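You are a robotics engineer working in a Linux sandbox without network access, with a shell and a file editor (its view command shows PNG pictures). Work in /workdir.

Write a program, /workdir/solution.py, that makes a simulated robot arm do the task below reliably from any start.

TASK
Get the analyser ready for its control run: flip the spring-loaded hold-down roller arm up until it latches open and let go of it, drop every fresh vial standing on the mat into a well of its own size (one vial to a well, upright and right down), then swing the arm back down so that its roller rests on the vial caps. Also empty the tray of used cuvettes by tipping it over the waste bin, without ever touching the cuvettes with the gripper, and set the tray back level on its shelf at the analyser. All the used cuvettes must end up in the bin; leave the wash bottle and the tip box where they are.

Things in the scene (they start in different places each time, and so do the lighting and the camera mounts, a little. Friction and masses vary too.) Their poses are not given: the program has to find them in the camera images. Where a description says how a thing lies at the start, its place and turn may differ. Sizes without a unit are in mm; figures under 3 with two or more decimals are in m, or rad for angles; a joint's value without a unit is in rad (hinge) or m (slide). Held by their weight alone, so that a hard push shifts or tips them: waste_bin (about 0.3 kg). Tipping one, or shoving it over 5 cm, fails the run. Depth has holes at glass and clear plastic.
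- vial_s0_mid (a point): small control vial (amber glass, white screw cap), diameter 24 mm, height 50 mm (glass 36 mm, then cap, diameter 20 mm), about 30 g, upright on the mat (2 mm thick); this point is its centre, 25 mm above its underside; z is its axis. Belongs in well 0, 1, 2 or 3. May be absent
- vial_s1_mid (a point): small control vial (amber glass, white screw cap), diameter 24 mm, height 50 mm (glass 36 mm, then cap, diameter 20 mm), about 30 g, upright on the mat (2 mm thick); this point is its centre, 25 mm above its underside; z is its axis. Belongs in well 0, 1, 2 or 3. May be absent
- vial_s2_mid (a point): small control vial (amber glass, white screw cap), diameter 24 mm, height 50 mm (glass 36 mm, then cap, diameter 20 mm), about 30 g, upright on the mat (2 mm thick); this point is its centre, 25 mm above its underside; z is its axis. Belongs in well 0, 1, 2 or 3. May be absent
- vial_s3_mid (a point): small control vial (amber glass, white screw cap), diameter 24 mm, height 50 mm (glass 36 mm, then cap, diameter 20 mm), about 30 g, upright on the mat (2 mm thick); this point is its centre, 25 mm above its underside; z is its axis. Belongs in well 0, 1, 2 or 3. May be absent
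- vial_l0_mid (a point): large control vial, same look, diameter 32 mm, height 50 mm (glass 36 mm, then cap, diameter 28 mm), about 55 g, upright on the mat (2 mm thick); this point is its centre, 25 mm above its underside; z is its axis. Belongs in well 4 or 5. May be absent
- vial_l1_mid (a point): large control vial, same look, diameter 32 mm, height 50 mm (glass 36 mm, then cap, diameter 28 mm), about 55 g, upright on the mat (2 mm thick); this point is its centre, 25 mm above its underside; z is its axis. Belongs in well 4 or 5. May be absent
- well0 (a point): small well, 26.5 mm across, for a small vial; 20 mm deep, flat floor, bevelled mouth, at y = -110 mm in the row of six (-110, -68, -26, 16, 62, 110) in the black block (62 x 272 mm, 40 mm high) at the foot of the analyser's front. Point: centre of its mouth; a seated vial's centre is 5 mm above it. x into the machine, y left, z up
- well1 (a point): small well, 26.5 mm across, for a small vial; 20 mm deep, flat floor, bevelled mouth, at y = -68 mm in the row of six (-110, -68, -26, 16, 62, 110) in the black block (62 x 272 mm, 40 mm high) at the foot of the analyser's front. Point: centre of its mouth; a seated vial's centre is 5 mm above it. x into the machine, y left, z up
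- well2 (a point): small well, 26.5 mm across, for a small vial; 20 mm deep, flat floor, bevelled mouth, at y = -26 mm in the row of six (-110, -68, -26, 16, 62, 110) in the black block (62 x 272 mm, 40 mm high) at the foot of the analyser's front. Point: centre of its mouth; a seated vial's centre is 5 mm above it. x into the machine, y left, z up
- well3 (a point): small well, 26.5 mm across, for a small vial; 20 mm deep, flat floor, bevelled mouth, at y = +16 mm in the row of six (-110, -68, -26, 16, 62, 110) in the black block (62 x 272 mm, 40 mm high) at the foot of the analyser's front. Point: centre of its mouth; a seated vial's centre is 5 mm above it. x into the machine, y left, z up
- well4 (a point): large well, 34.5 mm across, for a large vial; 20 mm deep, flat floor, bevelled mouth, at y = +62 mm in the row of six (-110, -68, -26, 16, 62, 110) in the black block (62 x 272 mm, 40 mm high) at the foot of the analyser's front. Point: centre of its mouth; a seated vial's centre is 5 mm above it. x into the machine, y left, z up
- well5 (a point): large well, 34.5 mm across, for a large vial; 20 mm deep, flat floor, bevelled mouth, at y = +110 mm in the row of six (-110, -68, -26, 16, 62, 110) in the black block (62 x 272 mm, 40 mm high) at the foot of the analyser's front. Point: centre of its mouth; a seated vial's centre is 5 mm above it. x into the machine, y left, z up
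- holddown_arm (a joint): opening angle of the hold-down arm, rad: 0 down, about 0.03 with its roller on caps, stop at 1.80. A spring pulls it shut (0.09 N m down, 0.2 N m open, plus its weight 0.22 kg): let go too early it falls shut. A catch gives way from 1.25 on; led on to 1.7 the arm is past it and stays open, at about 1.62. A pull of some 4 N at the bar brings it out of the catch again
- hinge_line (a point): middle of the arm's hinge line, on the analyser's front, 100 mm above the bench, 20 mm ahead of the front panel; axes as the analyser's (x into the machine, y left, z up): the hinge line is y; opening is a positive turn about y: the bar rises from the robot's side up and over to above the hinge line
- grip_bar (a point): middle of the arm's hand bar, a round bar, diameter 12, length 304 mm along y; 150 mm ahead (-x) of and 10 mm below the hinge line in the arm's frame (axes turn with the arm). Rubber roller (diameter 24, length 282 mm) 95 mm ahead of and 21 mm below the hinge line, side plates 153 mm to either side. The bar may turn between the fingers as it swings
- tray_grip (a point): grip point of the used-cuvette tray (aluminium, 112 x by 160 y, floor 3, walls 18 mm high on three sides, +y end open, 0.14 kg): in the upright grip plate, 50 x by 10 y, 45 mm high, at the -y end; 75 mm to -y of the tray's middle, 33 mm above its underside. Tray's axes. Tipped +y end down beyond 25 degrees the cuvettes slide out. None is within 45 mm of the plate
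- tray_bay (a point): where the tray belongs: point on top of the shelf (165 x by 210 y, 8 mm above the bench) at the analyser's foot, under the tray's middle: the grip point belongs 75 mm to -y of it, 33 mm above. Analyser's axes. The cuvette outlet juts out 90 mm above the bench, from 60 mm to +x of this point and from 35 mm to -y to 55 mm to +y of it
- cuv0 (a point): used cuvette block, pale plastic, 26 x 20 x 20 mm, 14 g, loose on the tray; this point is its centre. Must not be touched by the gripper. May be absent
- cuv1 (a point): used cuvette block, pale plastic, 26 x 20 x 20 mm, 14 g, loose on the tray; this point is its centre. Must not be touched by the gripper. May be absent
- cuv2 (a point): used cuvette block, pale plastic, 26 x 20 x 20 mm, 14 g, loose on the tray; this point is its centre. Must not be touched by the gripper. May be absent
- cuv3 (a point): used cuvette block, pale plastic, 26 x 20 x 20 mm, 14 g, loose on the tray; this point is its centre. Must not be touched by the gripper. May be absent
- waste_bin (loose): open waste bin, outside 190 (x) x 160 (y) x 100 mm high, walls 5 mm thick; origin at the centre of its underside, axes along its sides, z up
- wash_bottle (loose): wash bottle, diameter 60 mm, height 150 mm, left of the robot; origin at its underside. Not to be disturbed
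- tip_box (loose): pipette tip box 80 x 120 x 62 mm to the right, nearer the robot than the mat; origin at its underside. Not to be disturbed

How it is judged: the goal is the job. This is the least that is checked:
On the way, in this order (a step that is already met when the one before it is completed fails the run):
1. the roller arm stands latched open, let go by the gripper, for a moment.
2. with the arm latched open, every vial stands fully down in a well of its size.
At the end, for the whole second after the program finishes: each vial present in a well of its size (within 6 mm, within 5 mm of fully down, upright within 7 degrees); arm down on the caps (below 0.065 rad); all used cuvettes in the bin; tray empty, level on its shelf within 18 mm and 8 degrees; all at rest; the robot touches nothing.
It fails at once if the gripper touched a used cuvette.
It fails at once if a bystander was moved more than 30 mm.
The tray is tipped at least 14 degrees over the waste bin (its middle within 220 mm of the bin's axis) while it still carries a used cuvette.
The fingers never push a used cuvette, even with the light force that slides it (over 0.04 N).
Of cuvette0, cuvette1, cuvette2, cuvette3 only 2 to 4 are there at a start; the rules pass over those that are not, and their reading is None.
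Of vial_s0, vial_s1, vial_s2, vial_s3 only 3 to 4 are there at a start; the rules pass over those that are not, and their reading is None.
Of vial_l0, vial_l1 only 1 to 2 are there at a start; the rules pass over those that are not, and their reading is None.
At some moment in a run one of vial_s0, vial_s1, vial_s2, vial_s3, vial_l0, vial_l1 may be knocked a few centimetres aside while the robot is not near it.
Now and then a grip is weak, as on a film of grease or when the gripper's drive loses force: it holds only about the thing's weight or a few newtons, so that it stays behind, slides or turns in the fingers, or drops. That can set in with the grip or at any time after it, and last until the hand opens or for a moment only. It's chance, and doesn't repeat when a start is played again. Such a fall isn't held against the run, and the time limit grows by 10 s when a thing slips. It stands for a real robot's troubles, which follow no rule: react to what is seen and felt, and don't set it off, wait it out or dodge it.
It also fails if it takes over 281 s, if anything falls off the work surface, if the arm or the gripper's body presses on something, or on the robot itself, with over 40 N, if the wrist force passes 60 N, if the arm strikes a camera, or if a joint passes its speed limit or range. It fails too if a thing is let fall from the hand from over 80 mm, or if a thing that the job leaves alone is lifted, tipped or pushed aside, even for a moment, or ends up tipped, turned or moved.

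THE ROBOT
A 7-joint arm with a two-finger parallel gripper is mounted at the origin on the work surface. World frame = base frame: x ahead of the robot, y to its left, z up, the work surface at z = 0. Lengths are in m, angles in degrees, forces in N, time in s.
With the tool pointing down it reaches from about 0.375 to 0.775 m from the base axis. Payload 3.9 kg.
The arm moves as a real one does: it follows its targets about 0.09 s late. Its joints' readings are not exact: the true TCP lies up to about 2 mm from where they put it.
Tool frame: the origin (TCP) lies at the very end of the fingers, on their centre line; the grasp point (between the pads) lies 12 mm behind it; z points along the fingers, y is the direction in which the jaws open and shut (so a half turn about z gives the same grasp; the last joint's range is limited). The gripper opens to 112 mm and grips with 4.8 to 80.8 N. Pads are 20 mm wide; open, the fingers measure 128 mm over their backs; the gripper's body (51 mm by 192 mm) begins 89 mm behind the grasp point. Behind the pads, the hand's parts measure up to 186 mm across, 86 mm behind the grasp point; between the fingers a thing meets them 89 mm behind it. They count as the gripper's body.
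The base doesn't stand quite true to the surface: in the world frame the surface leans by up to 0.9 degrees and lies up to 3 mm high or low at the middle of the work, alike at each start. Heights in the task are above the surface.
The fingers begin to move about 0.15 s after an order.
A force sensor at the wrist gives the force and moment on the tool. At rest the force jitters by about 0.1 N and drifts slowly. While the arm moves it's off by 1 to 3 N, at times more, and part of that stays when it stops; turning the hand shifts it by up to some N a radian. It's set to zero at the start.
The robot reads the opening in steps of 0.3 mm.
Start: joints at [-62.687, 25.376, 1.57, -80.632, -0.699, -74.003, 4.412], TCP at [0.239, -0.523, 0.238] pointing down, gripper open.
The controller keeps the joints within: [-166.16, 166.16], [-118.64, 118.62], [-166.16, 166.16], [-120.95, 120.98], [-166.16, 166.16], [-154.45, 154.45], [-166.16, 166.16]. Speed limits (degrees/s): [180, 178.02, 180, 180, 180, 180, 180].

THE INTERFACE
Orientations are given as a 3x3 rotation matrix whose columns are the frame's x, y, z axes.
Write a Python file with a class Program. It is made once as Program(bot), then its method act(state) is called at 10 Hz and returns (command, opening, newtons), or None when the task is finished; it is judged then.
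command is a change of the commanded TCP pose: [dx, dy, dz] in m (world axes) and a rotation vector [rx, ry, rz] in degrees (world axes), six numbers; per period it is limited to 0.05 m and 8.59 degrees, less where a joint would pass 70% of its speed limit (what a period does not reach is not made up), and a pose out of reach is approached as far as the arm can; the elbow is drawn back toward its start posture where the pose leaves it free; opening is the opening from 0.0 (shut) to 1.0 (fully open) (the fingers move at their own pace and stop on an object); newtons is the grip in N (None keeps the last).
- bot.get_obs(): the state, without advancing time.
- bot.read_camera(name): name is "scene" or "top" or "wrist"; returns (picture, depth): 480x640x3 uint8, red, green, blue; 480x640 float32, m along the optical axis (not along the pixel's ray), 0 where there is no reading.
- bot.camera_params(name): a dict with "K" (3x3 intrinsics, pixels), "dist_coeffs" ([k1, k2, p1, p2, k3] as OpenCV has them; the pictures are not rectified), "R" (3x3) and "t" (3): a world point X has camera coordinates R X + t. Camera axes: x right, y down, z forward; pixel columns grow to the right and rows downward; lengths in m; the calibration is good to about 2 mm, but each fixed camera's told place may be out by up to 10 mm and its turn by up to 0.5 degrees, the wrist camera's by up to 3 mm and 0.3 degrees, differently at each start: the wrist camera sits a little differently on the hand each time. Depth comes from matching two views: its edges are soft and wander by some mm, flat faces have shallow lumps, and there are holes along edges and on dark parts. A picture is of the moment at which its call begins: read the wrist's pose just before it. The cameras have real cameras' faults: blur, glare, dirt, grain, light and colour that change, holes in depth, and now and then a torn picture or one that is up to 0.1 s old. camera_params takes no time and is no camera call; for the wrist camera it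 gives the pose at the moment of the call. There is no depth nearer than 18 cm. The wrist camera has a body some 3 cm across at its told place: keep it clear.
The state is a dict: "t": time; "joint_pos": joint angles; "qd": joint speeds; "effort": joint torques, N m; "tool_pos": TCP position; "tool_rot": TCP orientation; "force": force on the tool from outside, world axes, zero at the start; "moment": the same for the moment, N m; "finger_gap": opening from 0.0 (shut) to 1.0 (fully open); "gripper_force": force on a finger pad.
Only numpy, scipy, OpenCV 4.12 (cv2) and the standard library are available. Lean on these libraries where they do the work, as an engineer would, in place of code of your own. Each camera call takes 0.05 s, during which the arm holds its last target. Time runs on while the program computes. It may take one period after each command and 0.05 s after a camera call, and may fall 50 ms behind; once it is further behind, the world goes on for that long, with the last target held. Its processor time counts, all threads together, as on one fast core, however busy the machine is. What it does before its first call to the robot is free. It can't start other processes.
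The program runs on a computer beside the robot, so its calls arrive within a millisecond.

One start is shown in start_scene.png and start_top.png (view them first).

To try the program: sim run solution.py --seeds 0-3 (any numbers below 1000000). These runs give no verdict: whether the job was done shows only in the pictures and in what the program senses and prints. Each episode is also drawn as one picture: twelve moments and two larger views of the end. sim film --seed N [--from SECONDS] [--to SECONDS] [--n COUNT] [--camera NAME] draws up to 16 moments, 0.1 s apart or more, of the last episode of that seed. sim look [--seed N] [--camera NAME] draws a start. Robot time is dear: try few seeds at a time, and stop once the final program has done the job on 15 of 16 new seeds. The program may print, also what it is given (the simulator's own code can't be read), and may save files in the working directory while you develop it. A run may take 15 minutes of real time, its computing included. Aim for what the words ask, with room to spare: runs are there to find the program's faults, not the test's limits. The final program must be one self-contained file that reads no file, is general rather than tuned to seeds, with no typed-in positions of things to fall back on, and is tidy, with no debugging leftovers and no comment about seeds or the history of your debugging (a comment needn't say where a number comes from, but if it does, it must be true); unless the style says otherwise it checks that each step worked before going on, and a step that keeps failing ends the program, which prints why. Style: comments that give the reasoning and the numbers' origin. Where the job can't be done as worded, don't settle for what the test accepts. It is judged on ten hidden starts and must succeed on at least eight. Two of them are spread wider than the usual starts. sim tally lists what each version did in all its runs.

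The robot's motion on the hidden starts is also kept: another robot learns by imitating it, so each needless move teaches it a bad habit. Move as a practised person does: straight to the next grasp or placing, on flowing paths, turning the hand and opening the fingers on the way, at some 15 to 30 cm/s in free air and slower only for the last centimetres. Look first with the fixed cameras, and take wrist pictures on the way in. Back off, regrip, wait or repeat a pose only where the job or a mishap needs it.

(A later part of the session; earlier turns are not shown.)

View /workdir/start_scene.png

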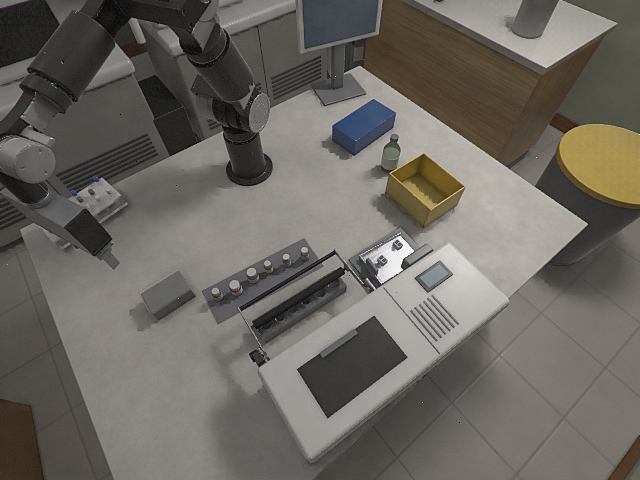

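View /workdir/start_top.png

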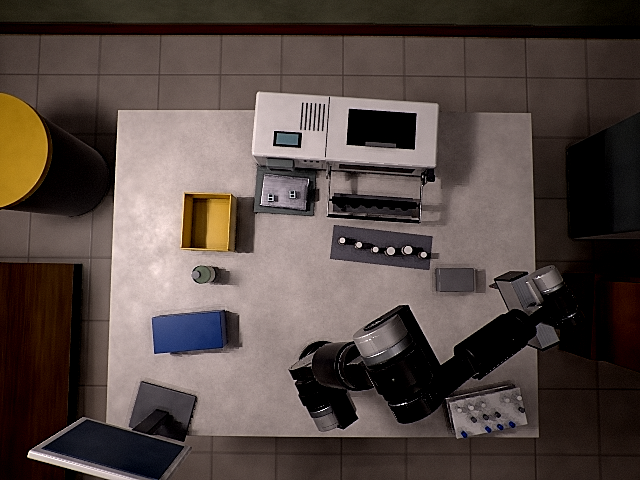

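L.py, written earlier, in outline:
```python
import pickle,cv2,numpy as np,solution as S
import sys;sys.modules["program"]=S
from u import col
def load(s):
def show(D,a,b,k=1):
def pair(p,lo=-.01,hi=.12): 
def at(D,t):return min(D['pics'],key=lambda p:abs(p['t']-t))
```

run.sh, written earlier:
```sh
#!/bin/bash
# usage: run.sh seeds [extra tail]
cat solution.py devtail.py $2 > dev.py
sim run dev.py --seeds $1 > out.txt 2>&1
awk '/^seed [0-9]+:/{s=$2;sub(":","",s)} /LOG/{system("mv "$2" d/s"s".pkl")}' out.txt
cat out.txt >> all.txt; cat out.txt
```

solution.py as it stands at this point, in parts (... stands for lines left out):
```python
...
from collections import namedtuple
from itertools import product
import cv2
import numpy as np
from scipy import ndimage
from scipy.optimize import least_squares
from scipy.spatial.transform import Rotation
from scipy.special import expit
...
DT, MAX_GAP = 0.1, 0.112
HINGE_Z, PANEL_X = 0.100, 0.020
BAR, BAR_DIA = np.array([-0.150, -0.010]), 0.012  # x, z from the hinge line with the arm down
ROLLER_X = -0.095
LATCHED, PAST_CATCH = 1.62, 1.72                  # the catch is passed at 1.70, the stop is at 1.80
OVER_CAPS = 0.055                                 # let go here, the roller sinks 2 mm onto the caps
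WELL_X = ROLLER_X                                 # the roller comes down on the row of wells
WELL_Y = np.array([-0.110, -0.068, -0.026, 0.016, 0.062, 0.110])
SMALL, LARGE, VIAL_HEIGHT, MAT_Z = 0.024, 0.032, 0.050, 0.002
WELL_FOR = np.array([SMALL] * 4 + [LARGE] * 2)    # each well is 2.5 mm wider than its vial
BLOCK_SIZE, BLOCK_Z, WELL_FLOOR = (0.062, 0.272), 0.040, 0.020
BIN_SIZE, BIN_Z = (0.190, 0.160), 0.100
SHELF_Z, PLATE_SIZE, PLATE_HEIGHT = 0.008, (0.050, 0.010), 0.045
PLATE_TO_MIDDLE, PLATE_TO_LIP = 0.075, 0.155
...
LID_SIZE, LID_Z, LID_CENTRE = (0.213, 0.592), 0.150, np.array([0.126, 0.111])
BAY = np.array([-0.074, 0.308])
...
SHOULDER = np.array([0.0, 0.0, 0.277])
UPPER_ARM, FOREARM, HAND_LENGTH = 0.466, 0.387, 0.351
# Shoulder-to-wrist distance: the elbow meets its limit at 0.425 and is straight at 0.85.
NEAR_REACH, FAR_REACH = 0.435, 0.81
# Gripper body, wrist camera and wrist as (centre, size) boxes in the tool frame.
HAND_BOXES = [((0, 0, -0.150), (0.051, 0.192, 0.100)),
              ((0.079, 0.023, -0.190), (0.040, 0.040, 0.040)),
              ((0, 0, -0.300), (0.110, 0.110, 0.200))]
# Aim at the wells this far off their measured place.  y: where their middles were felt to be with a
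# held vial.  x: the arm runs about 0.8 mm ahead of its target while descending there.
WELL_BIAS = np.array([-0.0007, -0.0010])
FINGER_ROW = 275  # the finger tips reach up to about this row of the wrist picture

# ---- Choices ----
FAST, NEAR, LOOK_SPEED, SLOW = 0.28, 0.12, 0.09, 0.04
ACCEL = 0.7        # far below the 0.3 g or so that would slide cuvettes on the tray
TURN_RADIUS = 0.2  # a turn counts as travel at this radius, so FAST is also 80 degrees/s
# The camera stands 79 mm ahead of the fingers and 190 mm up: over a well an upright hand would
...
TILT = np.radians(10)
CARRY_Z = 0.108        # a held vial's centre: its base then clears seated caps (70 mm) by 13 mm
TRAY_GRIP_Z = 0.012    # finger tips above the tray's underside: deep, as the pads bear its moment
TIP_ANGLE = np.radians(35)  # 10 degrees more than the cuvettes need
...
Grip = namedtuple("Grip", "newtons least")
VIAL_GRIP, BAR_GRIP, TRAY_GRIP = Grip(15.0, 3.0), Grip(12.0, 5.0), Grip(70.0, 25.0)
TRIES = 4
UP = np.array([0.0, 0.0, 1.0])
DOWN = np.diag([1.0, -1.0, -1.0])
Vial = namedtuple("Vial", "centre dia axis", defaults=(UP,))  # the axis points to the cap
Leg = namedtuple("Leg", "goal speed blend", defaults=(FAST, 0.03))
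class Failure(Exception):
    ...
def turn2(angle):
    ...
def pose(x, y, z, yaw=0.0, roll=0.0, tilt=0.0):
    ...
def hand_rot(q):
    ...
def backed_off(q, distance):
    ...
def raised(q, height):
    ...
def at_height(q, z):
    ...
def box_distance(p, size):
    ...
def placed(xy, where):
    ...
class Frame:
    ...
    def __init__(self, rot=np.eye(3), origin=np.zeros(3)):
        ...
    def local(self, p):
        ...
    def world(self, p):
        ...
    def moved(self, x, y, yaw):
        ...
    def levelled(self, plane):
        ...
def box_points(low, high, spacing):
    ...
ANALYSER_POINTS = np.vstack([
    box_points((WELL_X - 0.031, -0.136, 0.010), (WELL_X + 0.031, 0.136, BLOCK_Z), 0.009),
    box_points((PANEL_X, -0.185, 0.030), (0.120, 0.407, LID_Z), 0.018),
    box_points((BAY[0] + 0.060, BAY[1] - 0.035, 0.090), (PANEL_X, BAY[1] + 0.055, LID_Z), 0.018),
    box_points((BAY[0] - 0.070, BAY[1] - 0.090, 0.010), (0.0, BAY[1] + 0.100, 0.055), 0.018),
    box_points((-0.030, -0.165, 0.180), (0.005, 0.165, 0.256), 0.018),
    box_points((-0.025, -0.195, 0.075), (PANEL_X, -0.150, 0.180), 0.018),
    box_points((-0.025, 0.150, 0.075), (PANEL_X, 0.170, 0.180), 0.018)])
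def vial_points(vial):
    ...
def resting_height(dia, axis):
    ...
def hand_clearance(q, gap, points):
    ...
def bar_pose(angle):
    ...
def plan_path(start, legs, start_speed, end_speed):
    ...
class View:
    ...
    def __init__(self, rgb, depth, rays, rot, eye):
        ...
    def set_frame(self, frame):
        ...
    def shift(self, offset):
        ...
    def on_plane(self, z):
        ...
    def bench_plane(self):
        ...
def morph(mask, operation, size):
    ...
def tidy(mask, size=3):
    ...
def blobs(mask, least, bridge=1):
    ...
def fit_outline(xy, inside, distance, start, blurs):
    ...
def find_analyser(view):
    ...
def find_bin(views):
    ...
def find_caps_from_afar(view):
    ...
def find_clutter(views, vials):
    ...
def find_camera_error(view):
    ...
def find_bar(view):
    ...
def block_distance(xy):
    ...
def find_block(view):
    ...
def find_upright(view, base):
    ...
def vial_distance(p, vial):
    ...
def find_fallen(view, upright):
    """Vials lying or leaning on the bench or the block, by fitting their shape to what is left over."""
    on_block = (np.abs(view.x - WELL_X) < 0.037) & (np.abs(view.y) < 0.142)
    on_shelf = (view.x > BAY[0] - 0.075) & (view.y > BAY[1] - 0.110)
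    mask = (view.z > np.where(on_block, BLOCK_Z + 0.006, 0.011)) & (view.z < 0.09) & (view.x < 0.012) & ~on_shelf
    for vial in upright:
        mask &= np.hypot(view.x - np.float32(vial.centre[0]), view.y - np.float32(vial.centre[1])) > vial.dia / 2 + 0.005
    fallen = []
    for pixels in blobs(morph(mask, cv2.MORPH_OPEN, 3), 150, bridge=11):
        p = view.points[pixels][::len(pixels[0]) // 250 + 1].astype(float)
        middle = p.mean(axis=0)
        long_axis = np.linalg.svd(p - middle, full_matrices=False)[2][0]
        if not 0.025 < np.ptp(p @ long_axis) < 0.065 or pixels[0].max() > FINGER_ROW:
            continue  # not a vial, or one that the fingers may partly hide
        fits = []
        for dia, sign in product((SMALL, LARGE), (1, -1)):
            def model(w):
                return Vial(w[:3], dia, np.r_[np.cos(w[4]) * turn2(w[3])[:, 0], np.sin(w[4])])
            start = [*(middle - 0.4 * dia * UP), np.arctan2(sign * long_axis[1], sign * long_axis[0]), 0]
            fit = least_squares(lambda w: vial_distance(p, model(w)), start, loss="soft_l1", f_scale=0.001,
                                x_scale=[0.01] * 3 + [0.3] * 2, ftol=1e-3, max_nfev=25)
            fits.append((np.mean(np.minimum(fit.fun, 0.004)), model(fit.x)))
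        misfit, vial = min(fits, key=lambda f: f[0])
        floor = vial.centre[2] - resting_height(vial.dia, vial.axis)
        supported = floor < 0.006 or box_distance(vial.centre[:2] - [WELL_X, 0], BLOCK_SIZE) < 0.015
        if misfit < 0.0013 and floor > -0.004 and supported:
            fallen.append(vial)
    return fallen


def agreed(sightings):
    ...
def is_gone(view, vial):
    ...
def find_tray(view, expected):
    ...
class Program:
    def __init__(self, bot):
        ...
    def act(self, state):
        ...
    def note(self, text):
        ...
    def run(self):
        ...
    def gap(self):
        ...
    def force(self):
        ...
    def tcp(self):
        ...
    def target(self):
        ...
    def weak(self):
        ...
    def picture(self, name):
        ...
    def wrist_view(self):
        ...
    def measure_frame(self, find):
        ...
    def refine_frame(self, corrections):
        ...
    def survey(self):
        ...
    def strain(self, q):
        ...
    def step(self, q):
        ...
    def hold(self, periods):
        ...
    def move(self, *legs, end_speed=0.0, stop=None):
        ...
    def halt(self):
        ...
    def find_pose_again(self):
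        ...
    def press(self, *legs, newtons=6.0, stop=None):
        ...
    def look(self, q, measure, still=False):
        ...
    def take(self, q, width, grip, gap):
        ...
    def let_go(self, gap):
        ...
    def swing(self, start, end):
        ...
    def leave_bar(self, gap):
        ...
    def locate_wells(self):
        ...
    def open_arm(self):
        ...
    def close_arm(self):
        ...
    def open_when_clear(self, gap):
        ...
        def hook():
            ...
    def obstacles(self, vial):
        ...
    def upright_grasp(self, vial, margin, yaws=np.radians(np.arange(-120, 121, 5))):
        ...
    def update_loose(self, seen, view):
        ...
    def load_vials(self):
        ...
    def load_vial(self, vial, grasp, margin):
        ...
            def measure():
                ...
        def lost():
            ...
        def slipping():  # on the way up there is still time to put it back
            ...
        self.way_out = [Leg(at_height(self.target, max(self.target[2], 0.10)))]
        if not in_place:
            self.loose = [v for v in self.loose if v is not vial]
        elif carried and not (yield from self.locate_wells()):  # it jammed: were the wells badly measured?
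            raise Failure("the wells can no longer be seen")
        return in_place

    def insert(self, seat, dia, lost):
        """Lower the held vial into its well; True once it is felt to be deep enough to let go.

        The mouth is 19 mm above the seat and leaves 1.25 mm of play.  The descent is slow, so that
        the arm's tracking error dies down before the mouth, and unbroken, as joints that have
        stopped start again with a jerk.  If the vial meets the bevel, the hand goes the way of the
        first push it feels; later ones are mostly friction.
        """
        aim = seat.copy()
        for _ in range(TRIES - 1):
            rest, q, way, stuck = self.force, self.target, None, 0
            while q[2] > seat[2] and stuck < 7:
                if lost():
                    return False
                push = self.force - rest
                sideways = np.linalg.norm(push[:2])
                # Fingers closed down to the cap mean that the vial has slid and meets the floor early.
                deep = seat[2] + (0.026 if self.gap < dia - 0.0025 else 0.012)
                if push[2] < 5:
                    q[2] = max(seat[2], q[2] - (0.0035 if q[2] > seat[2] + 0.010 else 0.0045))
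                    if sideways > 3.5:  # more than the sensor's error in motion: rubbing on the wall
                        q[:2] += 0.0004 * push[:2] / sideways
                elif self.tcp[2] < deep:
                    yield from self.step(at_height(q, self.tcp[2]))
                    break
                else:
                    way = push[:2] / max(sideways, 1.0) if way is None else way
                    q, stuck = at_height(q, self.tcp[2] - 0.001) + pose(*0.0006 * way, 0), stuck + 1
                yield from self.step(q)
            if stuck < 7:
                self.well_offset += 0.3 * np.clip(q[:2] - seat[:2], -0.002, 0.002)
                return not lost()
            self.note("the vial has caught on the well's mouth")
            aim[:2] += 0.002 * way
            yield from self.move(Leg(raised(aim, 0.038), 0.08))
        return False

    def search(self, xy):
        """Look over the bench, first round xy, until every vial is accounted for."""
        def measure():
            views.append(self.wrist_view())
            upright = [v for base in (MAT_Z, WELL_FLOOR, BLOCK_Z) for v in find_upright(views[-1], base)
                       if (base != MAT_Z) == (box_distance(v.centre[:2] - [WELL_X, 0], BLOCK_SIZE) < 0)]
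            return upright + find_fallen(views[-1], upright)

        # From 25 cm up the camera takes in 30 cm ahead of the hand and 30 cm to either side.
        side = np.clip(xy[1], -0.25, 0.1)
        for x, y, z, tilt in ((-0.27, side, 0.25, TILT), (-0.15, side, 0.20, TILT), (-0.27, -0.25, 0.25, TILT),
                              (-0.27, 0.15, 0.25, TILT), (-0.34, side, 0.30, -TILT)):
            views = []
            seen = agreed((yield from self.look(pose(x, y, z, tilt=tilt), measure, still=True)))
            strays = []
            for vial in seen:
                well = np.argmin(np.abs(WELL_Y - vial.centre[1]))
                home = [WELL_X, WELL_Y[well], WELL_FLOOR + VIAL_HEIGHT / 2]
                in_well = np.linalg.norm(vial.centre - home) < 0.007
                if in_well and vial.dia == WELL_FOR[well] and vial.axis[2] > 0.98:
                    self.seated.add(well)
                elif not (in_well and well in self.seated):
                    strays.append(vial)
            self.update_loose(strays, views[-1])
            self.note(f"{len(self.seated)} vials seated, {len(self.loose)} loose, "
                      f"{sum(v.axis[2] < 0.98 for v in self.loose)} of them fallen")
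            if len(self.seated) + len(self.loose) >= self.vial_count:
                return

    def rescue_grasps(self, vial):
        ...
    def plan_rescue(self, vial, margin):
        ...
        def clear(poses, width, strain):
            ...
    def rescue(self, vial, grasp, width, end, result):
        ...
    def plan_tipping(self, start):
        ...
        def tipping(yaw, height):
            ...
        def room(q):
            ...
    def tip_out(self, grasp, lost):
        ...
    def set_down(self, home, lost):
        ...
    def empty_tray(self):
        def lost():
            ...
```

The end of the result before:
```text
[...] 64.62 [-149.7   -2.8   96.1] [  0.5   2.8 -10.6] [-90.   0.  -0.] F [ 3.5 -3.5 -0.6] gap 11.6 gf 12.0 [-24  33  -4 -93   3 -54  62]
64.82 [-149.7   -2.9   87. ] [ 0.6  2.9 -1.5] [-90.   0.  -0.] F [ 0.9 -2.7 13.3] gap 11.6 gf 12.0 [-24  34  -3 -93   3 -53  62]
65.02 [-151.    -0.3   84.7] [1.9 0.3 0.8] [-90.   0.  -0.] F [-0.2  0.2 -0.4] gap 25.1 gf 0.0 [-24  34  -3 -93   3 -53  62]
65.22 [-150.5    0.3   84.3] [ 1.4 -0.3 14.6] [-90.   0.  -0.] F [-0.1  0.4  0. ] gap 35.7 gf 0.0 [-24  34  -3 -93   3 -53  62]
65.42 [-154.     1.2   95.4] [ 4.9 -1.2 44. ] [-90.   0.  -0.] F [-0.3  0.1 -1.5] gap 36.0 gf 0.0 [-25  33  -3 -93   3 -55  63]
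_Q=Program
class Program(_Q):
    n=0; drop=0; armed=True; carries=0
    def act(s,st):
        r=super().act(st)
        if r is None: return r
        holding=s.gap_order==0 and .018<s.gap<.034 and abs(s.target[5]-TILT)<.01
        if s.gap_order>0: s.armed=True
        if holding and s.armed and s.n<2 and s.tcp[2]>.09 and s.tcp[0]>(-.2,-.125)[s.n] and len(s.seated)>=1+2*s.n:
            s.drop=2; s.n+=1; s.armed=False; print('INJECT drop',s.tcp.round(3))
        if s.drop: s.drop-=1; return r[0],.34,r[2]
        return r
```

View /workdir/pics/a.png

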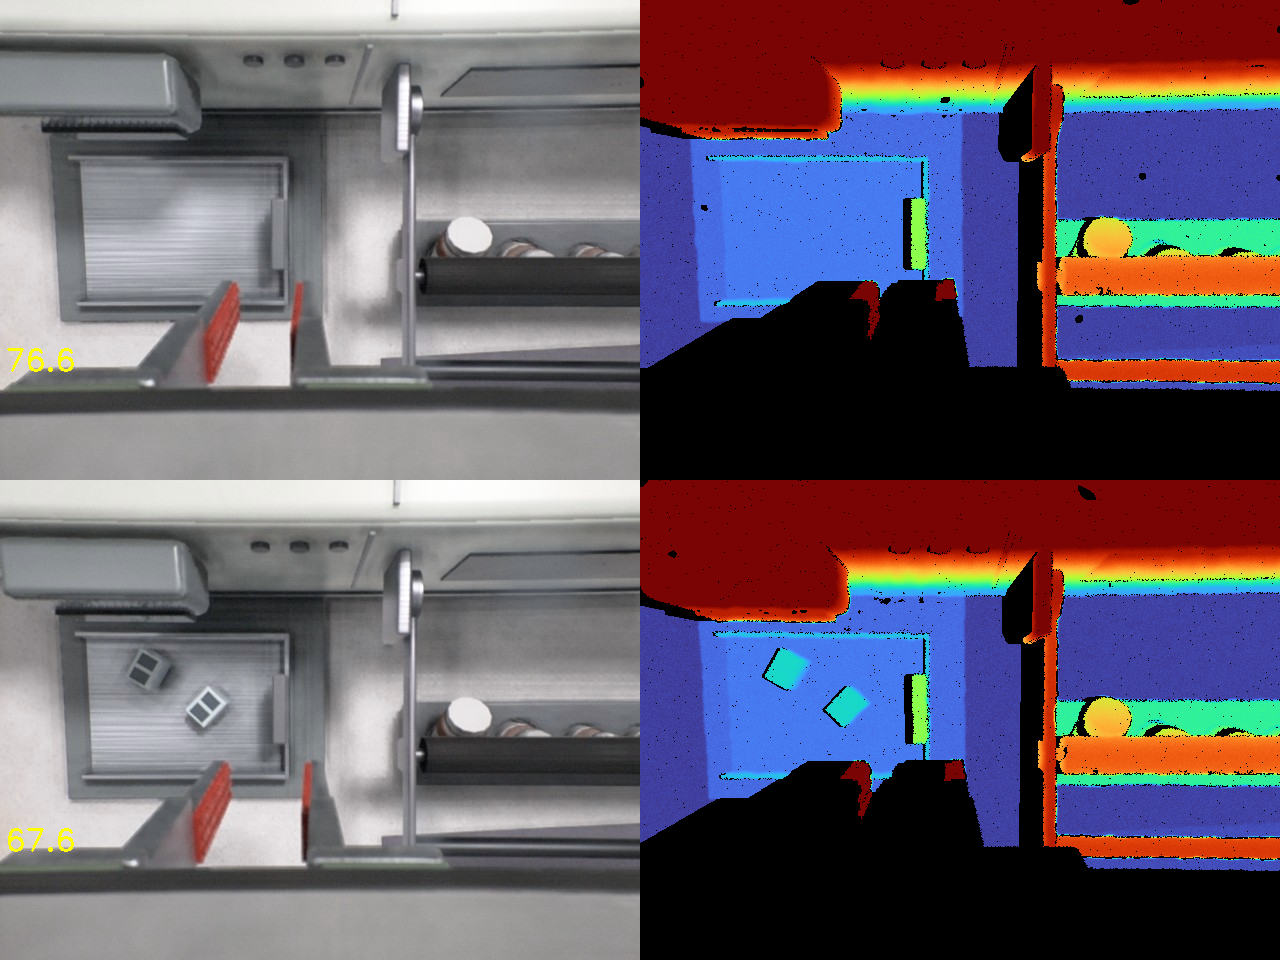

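```bash
cd /workdir && cat > ins.py <<'E'
import sys,pickle
from L import *
def logs(s):
    f=open(f'd/s{s}.pkl','rb');D=pickle.load(f)
    if not isinstance(D,tuple):return D['log']
    out=[];k,x=D
    while 1:
        if k=='log':out.append(x)
        try:k,x=pickle.load(f)
        except Exception:return out
for s in sys.argv[1:]:
    G=logs(s);print('seed',s)
    if 'loose' not in G[0]: continue
    ahead=None;i=1
    while i<len(G):
        l,a=G[i],G[i-1];gap=l['st']['finger_gap']*112
        if l['go']==0 and abs(l['q'][5]-S.TILT)<.01 and l['q'][2]>a['q'][2]+1e-4 and a['q'][2]<.0275 and 20<gap<34:
            v=min(a['loose'],key=lambda v:np.linalg.norm(v[0]-l['tcp']));yaw=l['q'][3]
            ahead=(v[0]-l['tcp'])[:2]@S.turn2(yaw)[:,0];gz=l['tcp'][2];dia=v[1]
        if ahead is not None and l['go']==0 and abs(l['tcp'][0]-S.WELL_X)<.012 and l['tcp'][2]<.082<=a['tcp'][2] and abs(l['q'][3])<.05 and abs(l['tcp'][1])<.13:
            j=i
            while j<len(G)-1 and G[j]['go']==0 and G[j]['tcp'][2]<.09: j+=1
            T=np.array([g['tcp'] for g in G[i:j+1]]);Q=np.array([g['q'] for g in G[i:j+1]]);F=np.array([g['f'] for g in G[i:j+1]]);F=F-F[:3].mean(0)
            w=np.argmin(abs(S.WELL_Y-T[0,1]));k=np.argmax(T[:,2]<.0685)
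            c=np.argmax(F[:,2]>3) if (F[:,2]>3).any() else None
            print(' t%5.1f w%d yaw%4.0f ah%5.1f gz%5.1f trk x'%(l['st']['t'],w,np.degrees(yaw),ahead*1e3,gz*1e3),((T-Q[:,:3])[:k+1,0]*1e3).round(1)[-4:],'vial@mouth x%5.1f y%5.1f'%((T[k,0]+ahead-S.WELL_X)*1e3,(T[k,1]-S.WELL_Y[w])*1e3),
              'clean' if c is None else 'contact z%.0f F%s'%(T[c,2]*1e3,F[c].round(0)),'end z%.0f x%.1f y%.1f'%(T[-1,2]*1e3,(T[-1,0]+ahead-S.WELL_X)*1e3,(T[-1,1]-S.WELL_Y[w])*1e3))
            i=j
        i+=1
E
python3 ins.py 6 7 8 9 10 11 12 13 14
```

```text
seed 6
seed 7
seed 8
seed 9
seed 10
 t 12.3 w3 yaw  -0 ah  1.4 gz 26.8 trk x [0.8 1.3 0.9 0.3] vial@mouth x  1.0 y -1.0 clean end z49 x0.8 y-1.4
 t 17.8 w2 yaw  -0 ah  0.2 gz 26.9 trk x [0.3 0.6 0.5 0.3] vial@mouth x  1.0 y -0.7 clean end z49 x1.1 y-0.4
 t 23.6 w4 yaw  -0 ah  0.2 gz 27.0 trk x [ 0.2  0.5  0.4 -0. ] vial@mouth x  0.7 y -2.1 clean end z49 x0.9 y-1.2
 t 30.4 w5 yaw  -0 ah -0.5 gz 26.8 trk x [0.3 0.7 0.4 0.1] vial@mouth x  0.8 y -1.7 clean end z49 x0.7 y-2.0
 t 37.1 w0 yaw  -0 ah -0.2 gz 26.8 trk x [-0.2 -0.  -0.2  0.1] vial@mouth x  0.8 y -1.1 clean end z49 x0.7 y-1.4
seed 11
 t 14.2 w4 yaw  75 ah  0.2 gz 27.1 trk x [1.2 0.9 0.6 0.4] vial@mouth x -0.3 y -1.3 clean end z50 x-0.5 y-1.4
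 t 20.6 w0 yaw   5 ah  0.3 gz 26.7 trk x [2.3] vial@mouth x  1.6 y  0.6 clean end z84 x-2.6 y-0.8
 t 28.9 w0 yaw  -0 ah  0.2 gz 27.0 trk x [1.6 1.4 0.9 0.5] vial@mouth x -0.2 y -1.0 clean end z50 x-0.5 y-1.4
 t 35.1 w1 yaw  -0 ah -0.5 gz 26.9 trk x [0.8 0.8 0.7 0.4] vial@mouth x -0.3 y -0.9 clean end z50 x-0.7 y-1.9
seed 12
 t 14.0 w4 yaw  65 ah  0.6 gz 27.0 trk x [1.1 0.9 0.6 0.3] vial@mouth x -0.4 y -1.3 contact z63 F[ 2.  1. 10.] end z50 x4.9 y-1.3
 t 49.8 w3 yaw  75 ah  1.7 gz 23.8 trk x [ 1.3 -0.4 -1.6 -1.8] vial@mouth x -1.9 y -2.1 contact z62 F[-0.  2.  9.] end z56 x3.9 y-1.2
 t 57.8 w2 yaw  50 ah  1.4 gz 25.6 trk x [ 0.9  0.1 -0.3 -0.7] vial@mouth x -0.5 y -1.3 contact z62 F[ 2.  1. 14.] end z49 x1.5 y-0.2
 t 65.1 w0 yaw  -0 ah  1.0 gz 25.3 trk x [-0.3] vial@mouth x  0.4 y -1.0 clean end z71 x-2.5 y0.4
 t 91.9 w0 yaw  -0 ah  0.7 gz 26.1 trk x [1.5 0.8 0.4 0. ] vial@mouth x  0.7 y  0.0 clean end z49 x0.4 y-0.5
 t 97.9 w5 yaw  10 ah  0.9 gz 26.1 trk x [0.8 0.3 0.2 0. ] vial@mouth x  0.7 y -0.5 clean end z49 x0.3 y-0.4
seed 13
 t 12.6 w3 yaw  -0 ah  1.4 gz 26.8 trk x [0.7 0.6 0.4 0.3] vial@mouth x -0.4 y -1.7 clean end z50 x0.1 y0.0
 t 24.9 w4 yaw  -0 ah -0.3 gz 26.7 trk x [0.7 0.9 0.6 0.4] vial@mouth x -0.3 y -1.3 clean end z50 x-0.6 y-1.5
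 t 31.1 w2 yaw  40 ah  0.7 gz 27.0 trk x [1.  0.7 0.4 0.2] vial@mouth x -0.5 y -1.6 clean end z50 x-0.4 y-1.3
 t 54.1 w1 yaw  -0 ah  1.0 gz 25.8 trk x [1.1] vial@mouth x  0.4 y -1.0 contact z77 F[-1.  1.  3.] end z79 x-1.0 y-1.1
seed 14
 t 12.8 w4 yaw  -0 ah  0.7 gz 26.9 trk x [0.5 0.3 0.1 0.1] vial@mouth x -0.6 y -2.3 clean end z50 x-0.6 y-1.4
 t 37.3 w3 yaw  30 ah  1.5 gz 25.5 trk x [ 1.4  0.3 -0.3 -0.6] vial@mouth x -1.3 y -2.1 contact z62 F[ 2.  4. 16.] end z49 x0.0 y-0.8
 t 43.2 w2 yaw  -0 ah  1.3 gz 25.4 trk x [ 1.1  0.1 -0.2 -0.6] vial@mouth x -1.0 y -1.6 clean end z48 x-0.9 y-1.5
 t 48.7 w0 yaw  -0 ah  0.7 gz 25.2 trk x [3.6 3.8 4.3 4.8] vial@mouth x  2.0 y  1.5 contact z70 F[-5.  6. 28.] end z50 x-2.2 y-0.5
 t 58.4 w5 yaw  -0 ah  1.3 gz 25.3 trk x [-0.4 -0.7 -0.6 -0.7] vial@mouth x -1.8 y -1.1 contact z60 F[0. 0. 4.] end z56 x1.5 y-2.0
```

```bash
cd /workdir && cp solution.py v10.py && cat > e1.py <<'E'
exec(open('ed.py').read())
span("# Aim at the wells this far","FINGER_ROW",'''# Where the wells' middles were felt to be with a held vial, from where the wrist camera puts them.
WELL_BIAS = np.array([0.0007, -0.0010])
''')
span("    def insert(self","    def search(self",'''    def insert(self, seat, dia, lost):
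        """Lower the held vial into its well; True once it is deep enough to let go.

        The mouth is 19 mm above the seat and leaves 1.25 mm of play.  The descent is slow, so that
        the arm's tracking error dies down before the mouth, and unbroken, as joints that have
        stopped start again with a jerk.  If the vial meets the bevel, the hand goes the way of the
        first push it feels; later ones are mostly friction.
        """
        aim = seat.copy()
        for _ in range(TRIES - 1):
            rest, q, way, stuck = self.force, self.target, None, 0
            for _ in range(30):
                if lost():
                    return False
                push, height = self.force - rest, self.tcp[2] - seat[2]
                sideways = np.linalg.norm(push[:2])
                # A large vial can wedge at a slant until 13 mm of it, sqrt(34.5^2 - 32^2), is past the
                # bevel.  One that has slid until the fingers hold its cap meets the floor early.
                if height < 0.0035 or push[2] > 5 and self.gap < dia - 0.0025 and height < 0.026:
                    self.well_offset += 0.3 * np.clip(aim[:2] - seat[:2], -0.002, 0.002)
                    yield from self.step(at_height(q, self.tcp[2] if push[2] > 5 else seat[2]))
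                    return True
                if push[2] < 5:
                    q[2] = max(seat[2], q[2] - (0.003 if height > 0.013 else 0.0045))
                    if sideways > 3.5:  # more than the sensor's error in motion: rubbing on the wall
                        q[:2] += 0.0004 * push[:2] / sideways
                    elif way is None and height > 0.019:
                        q[0] = aim[0] - 0.6 * (self.tcp[0] - q[0])
                elif stuck == 7:
                    break
                else:
                    way = push[:2] / max(sideways, 1.0) if way is None else way
                    q, stuck = at_height(q, self.tcp[2] - 0.001) + pose(*0.0006 * way, 0), stuck + 1
                yield from self.step(q)
            self.note("the vial has caught on the well's mouth")
            aim[:2] += 0.0 if way is None else 0.002 * way
            yield from self.move(Leg(raised(aim, 0.038), 0.08))
        return False

''')
save()
E
python3 e1.py; cat > exp5.py <<'E'
_Q=Program
class Program(_Q):
    plan=[(-2.5,45),(2.5,45),(-2.5,15),(2.5,15),(-3.3,45),(3.3,45)]*3; k=0
    def load_vial(s,*a):
        global VIAL_GRIP
        e,n=s.plan[len(s.seated)]; VIAL_GRIP=Grip(n,3.); s.well_offset=WELL_BIAS+[e/1e3,0]; print('ERR',e,n)
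        return (yield from super().load_vial(*a))
    def close_arm(s):
        yield from s.look(pose(WELL_X - 0.05, 0, 0.16, tilt=TILT), lambda: s.wrist_view(), True)
        raise Failure('enough')
E
./run.sh 6,7 exp5.py; python3 ins.py 6 7
```

```text
seed 6: ran (114.25 s, 0.3 s of it while the program computed)
  peaks (forces smoothed over 0.04 s; joint_speed as a share of its limit): {'wrist_N': 45.66, 'joint_speed': 0.53}
  printed:
    LOG d/r49794030.pkl
      0.0 s  found the analyser, the bin and 6 vials
      9.1 s  the arm is latched open
    ERR -2.5 45
     14.8 s  the vial has caught on the well's mouth
     16.7 s  the vial has caught on the well's mouth
     18.6 s  the vial has caught on the well's mouth
     19.3 s  putting the vial back to take it afresh
     21.5 s  the vial stayed behind
    ERR -2.5 45
     29.3 s  vial in well 1
    ERR 2.5 45
     35.3 s  the vial has caught on the well's mouth
     37.0 s  vial in well 0
    ERR -2.5 15
     43.2 s  vial in well 2
    ERR 2.5 15
     50.1 s  the vial has caught on the well's mouth
     52.1 s  the vial has caught on the well's mouth
     54.3 s  the vial has caught on the well's mouth
     55.1 s  putting the vial back to take it afresh
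     57.7 s  the vial stayed behind
    ERR 2.5 15
     66.8 s  the vial has caught on the well's mouth
     68.8 s  the vial has caught on the well's mouth
     71.0 s  the vial has caught on the well's mouth
     71.8 s  putting the vial back to take it afresh
     74.4 s  the vial stayed behind
    ERR 2.5 15
    ERR 2.5 15
     84.9 s  the vial has caught on the well's mouth
     86.8 s  the vial has caught on the well's mouth
     88.7 s  vial in well 4
    ERR -3.3 45
     91.9 s  no upright vial where one should be
     93.6 s  4 vials seated, 1 loose, 0 of them fallen
     95.1 s  4 vials seated, 2 loose, 0 of them fallen
    ERR -3.3 45
    101.8 s  vial in well 5
    ERR 3.3 45
    109.5 s  the vial has caught on the well's mouth
    111.2 s  vial in well 3
    112.9 s  stopped: enough
seed 7: ran (74.72 s, 0.12 s of it while the program computed)
  peaks (forces smoothed over 0.04 s; joint_speed as a share of its limit): {'wrist_N': 40.25, 'joint_speed': 0.49}
  printed:
    LOG d/r49790071.pkl
      0.0 s  found the analyser, the bin and 6 vials
      9.0 s  the arm is latched open
    ERR -2.5 45
     15.1 s  vial in well 4
    ERR 2.5 45
     21.2 s  the vial has caught on the well's mouth
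     22.9 s  vial in well 1
    ERR -2.5 15
     28.8 s  the vial has caught on the well's mouth
     30.5 s  vial in well 0
    ERR 2.5 15
     36.9 s  the vial has caught on the well's mouth
     38.8 s  the vial has caught on the well's mouth
     41.2 s  vial in well 5
    ERR -3.3 45
     48.1 s  the vial has caught on the well's mouth
     50.0 s  the vial has caught on the well's mouth
     51.9 s  the vial has caught on the well's mouth
     52.6 s  putting the vial back to take it afresh
     54.8 s  the vial stayed behind
    ERR -3.3 45
     63.0 s  vial in well 2
    ERR 3.3 45
     70.0 s  the vial has caught on the well's mouth
     71.7 s  vial in well 3
     73.4 s  stopped: enough
seed 6 drawn, picture: /workdir/pics/film_33_6.png
seed 7 drawn, picture: /workdir/pics/film_33_7.png
2 run
seed 6
 t 13.7 w1 yaw  45 ah  0.6 gz 27.1 trk x [-0.  -0.6  0.3  0.7] vial@mouth x -1.4 y -1.3 contact z65 F[ 0.  2. 15.] end z99 x-6.5 y0.7
 t 28.0 w1 yaw  35 ah  0.3 gz 27.0 trk x [ 0.2 -0.7  0.1  0.6] vial@mouth x -1.4 y -1.3 contact z65 F[ 1.  2. 13.] end z47 x-0.7 y-0.9
 t 34.1 w0 yaw  -0 ah  0.2 gz 27.0 trk x [ 0.6 -0.5  0.   0.5] vial@mouth x  3.5 y -1.2 contact z65 F[-9.  5. 30.] end z46 x1.5 y-1.1
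 t 41.9 w2 yaw  -0 ah  0.2 gz 27.0 trk x [-0.7 -0.4  0.9  0.9] vial@mouth x -1.3 y -1.0 contact z65 F[2. 2. 8.] end z46 x-1.5 y-1.2
 t 48.9 w4 yaw  -0 ah -0.3 gz 26.9 trk x [-1.1 -0.9 -0.3  1.2] vial@mouth x  4.1 y -1.3 contact z64 F[-5.  0. 17.] end z91 x-2.3 y-1.3
 t 65.5 w4 yaw  -0 ah -0.8 gz 26.5 trk x [-1.3 -1.  -0.5  1.1] vial@mouth x  4.0 y -2.3 contact z63 F[-9.  2. 28.] end z91 x-2.2 y0.1
 t 83.7 w4 yaw -30 ah -0.0 gz 26.8 trk x [-0.6 -0.6 -0.2  0.9] vial@mouth x  3.8 y -1.4 contact z64 F[-3.  1. 12.] end z46 x-1.2 y-1.2
 t100.8 w5 yaw -20 ah -0.1 gz 26.9 trk x [-0.6 -0.6 -0.2  0.9] vial@mouth x -2.0 y -1.4 clean end z47 x-1.8 y-1.4
 t108.3 w3 yaw  -0 ah  0.0 gz 26.7 trk x [-1.3 -0.6  0.7  0.8] vial@mouth x  4.4 y -2.2 contact z64 F[-4.  1. 14.] end z46 x2.0 y-1.7
seed 7
 t 13.7 w4 yaw  50 ah  0.7 gz 27.0 trk x [-0.4 -0.9  0.4  0.8] vial@mouth x -1.3 y -1.4 contact z65 F[ 1.  2. 13.] end z46 x-0.3 y-0.5
 t 20.0 w1 yaw  10 ah  0.3 gz 27.0 trk x [ 0.5 -0.9 -0.1  0.7] vial@mouth x  3.6 y -1.3 contact z66 F[-6.  3. 26.] end z46 x1.5 y-0.9
 t 27.6 w0 yaw  -0 ah  0.2 gz 27.0 trk x [1.5 0.7 0.3 0.1] vial@mouth x -1.9 y -0.9 contact z65 F[ 1.  2. 11.] end z46 x-0.0 y0.2
 t 35.7 w5 yaw  -0 ah  0.2 gz 27.0 trk x [-0.9 -0.9 -0.4  1. ] vial@mouth x  3.9 y -1.7 contact z65 F[-7.  1. 25.] end z47 x-3.5 y-1.8
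 t 46.9 w2 yaw  -0 ah -0.5 gz 26.8 trk x [-1.2 -0.5  0.1 -0. ] vial@mouth x -2.6 y -2.6 contact z65 F[ 1.  1. 14.] end z99 x-4.3 y-0.8
 t 61.7 w2 yaw  -0 ah -0.1 gz 26.9 trk x [-0.7 -0.1  0.8  0.7] vial@mouth x -2.3 y -1.0 contact z65 F[ 0.  2. 13.] end z46 x-1.8 y-1.9
 t 68.8 w3 yaw  -0 ah -0.5 gz 26.8 trk x [-1.  -0.5  0.7  1.1] vial@mouth x  4.6 y -0.9 contact z65 F[-4.  2. 25.] end z46 x1.5 y-1.2
```

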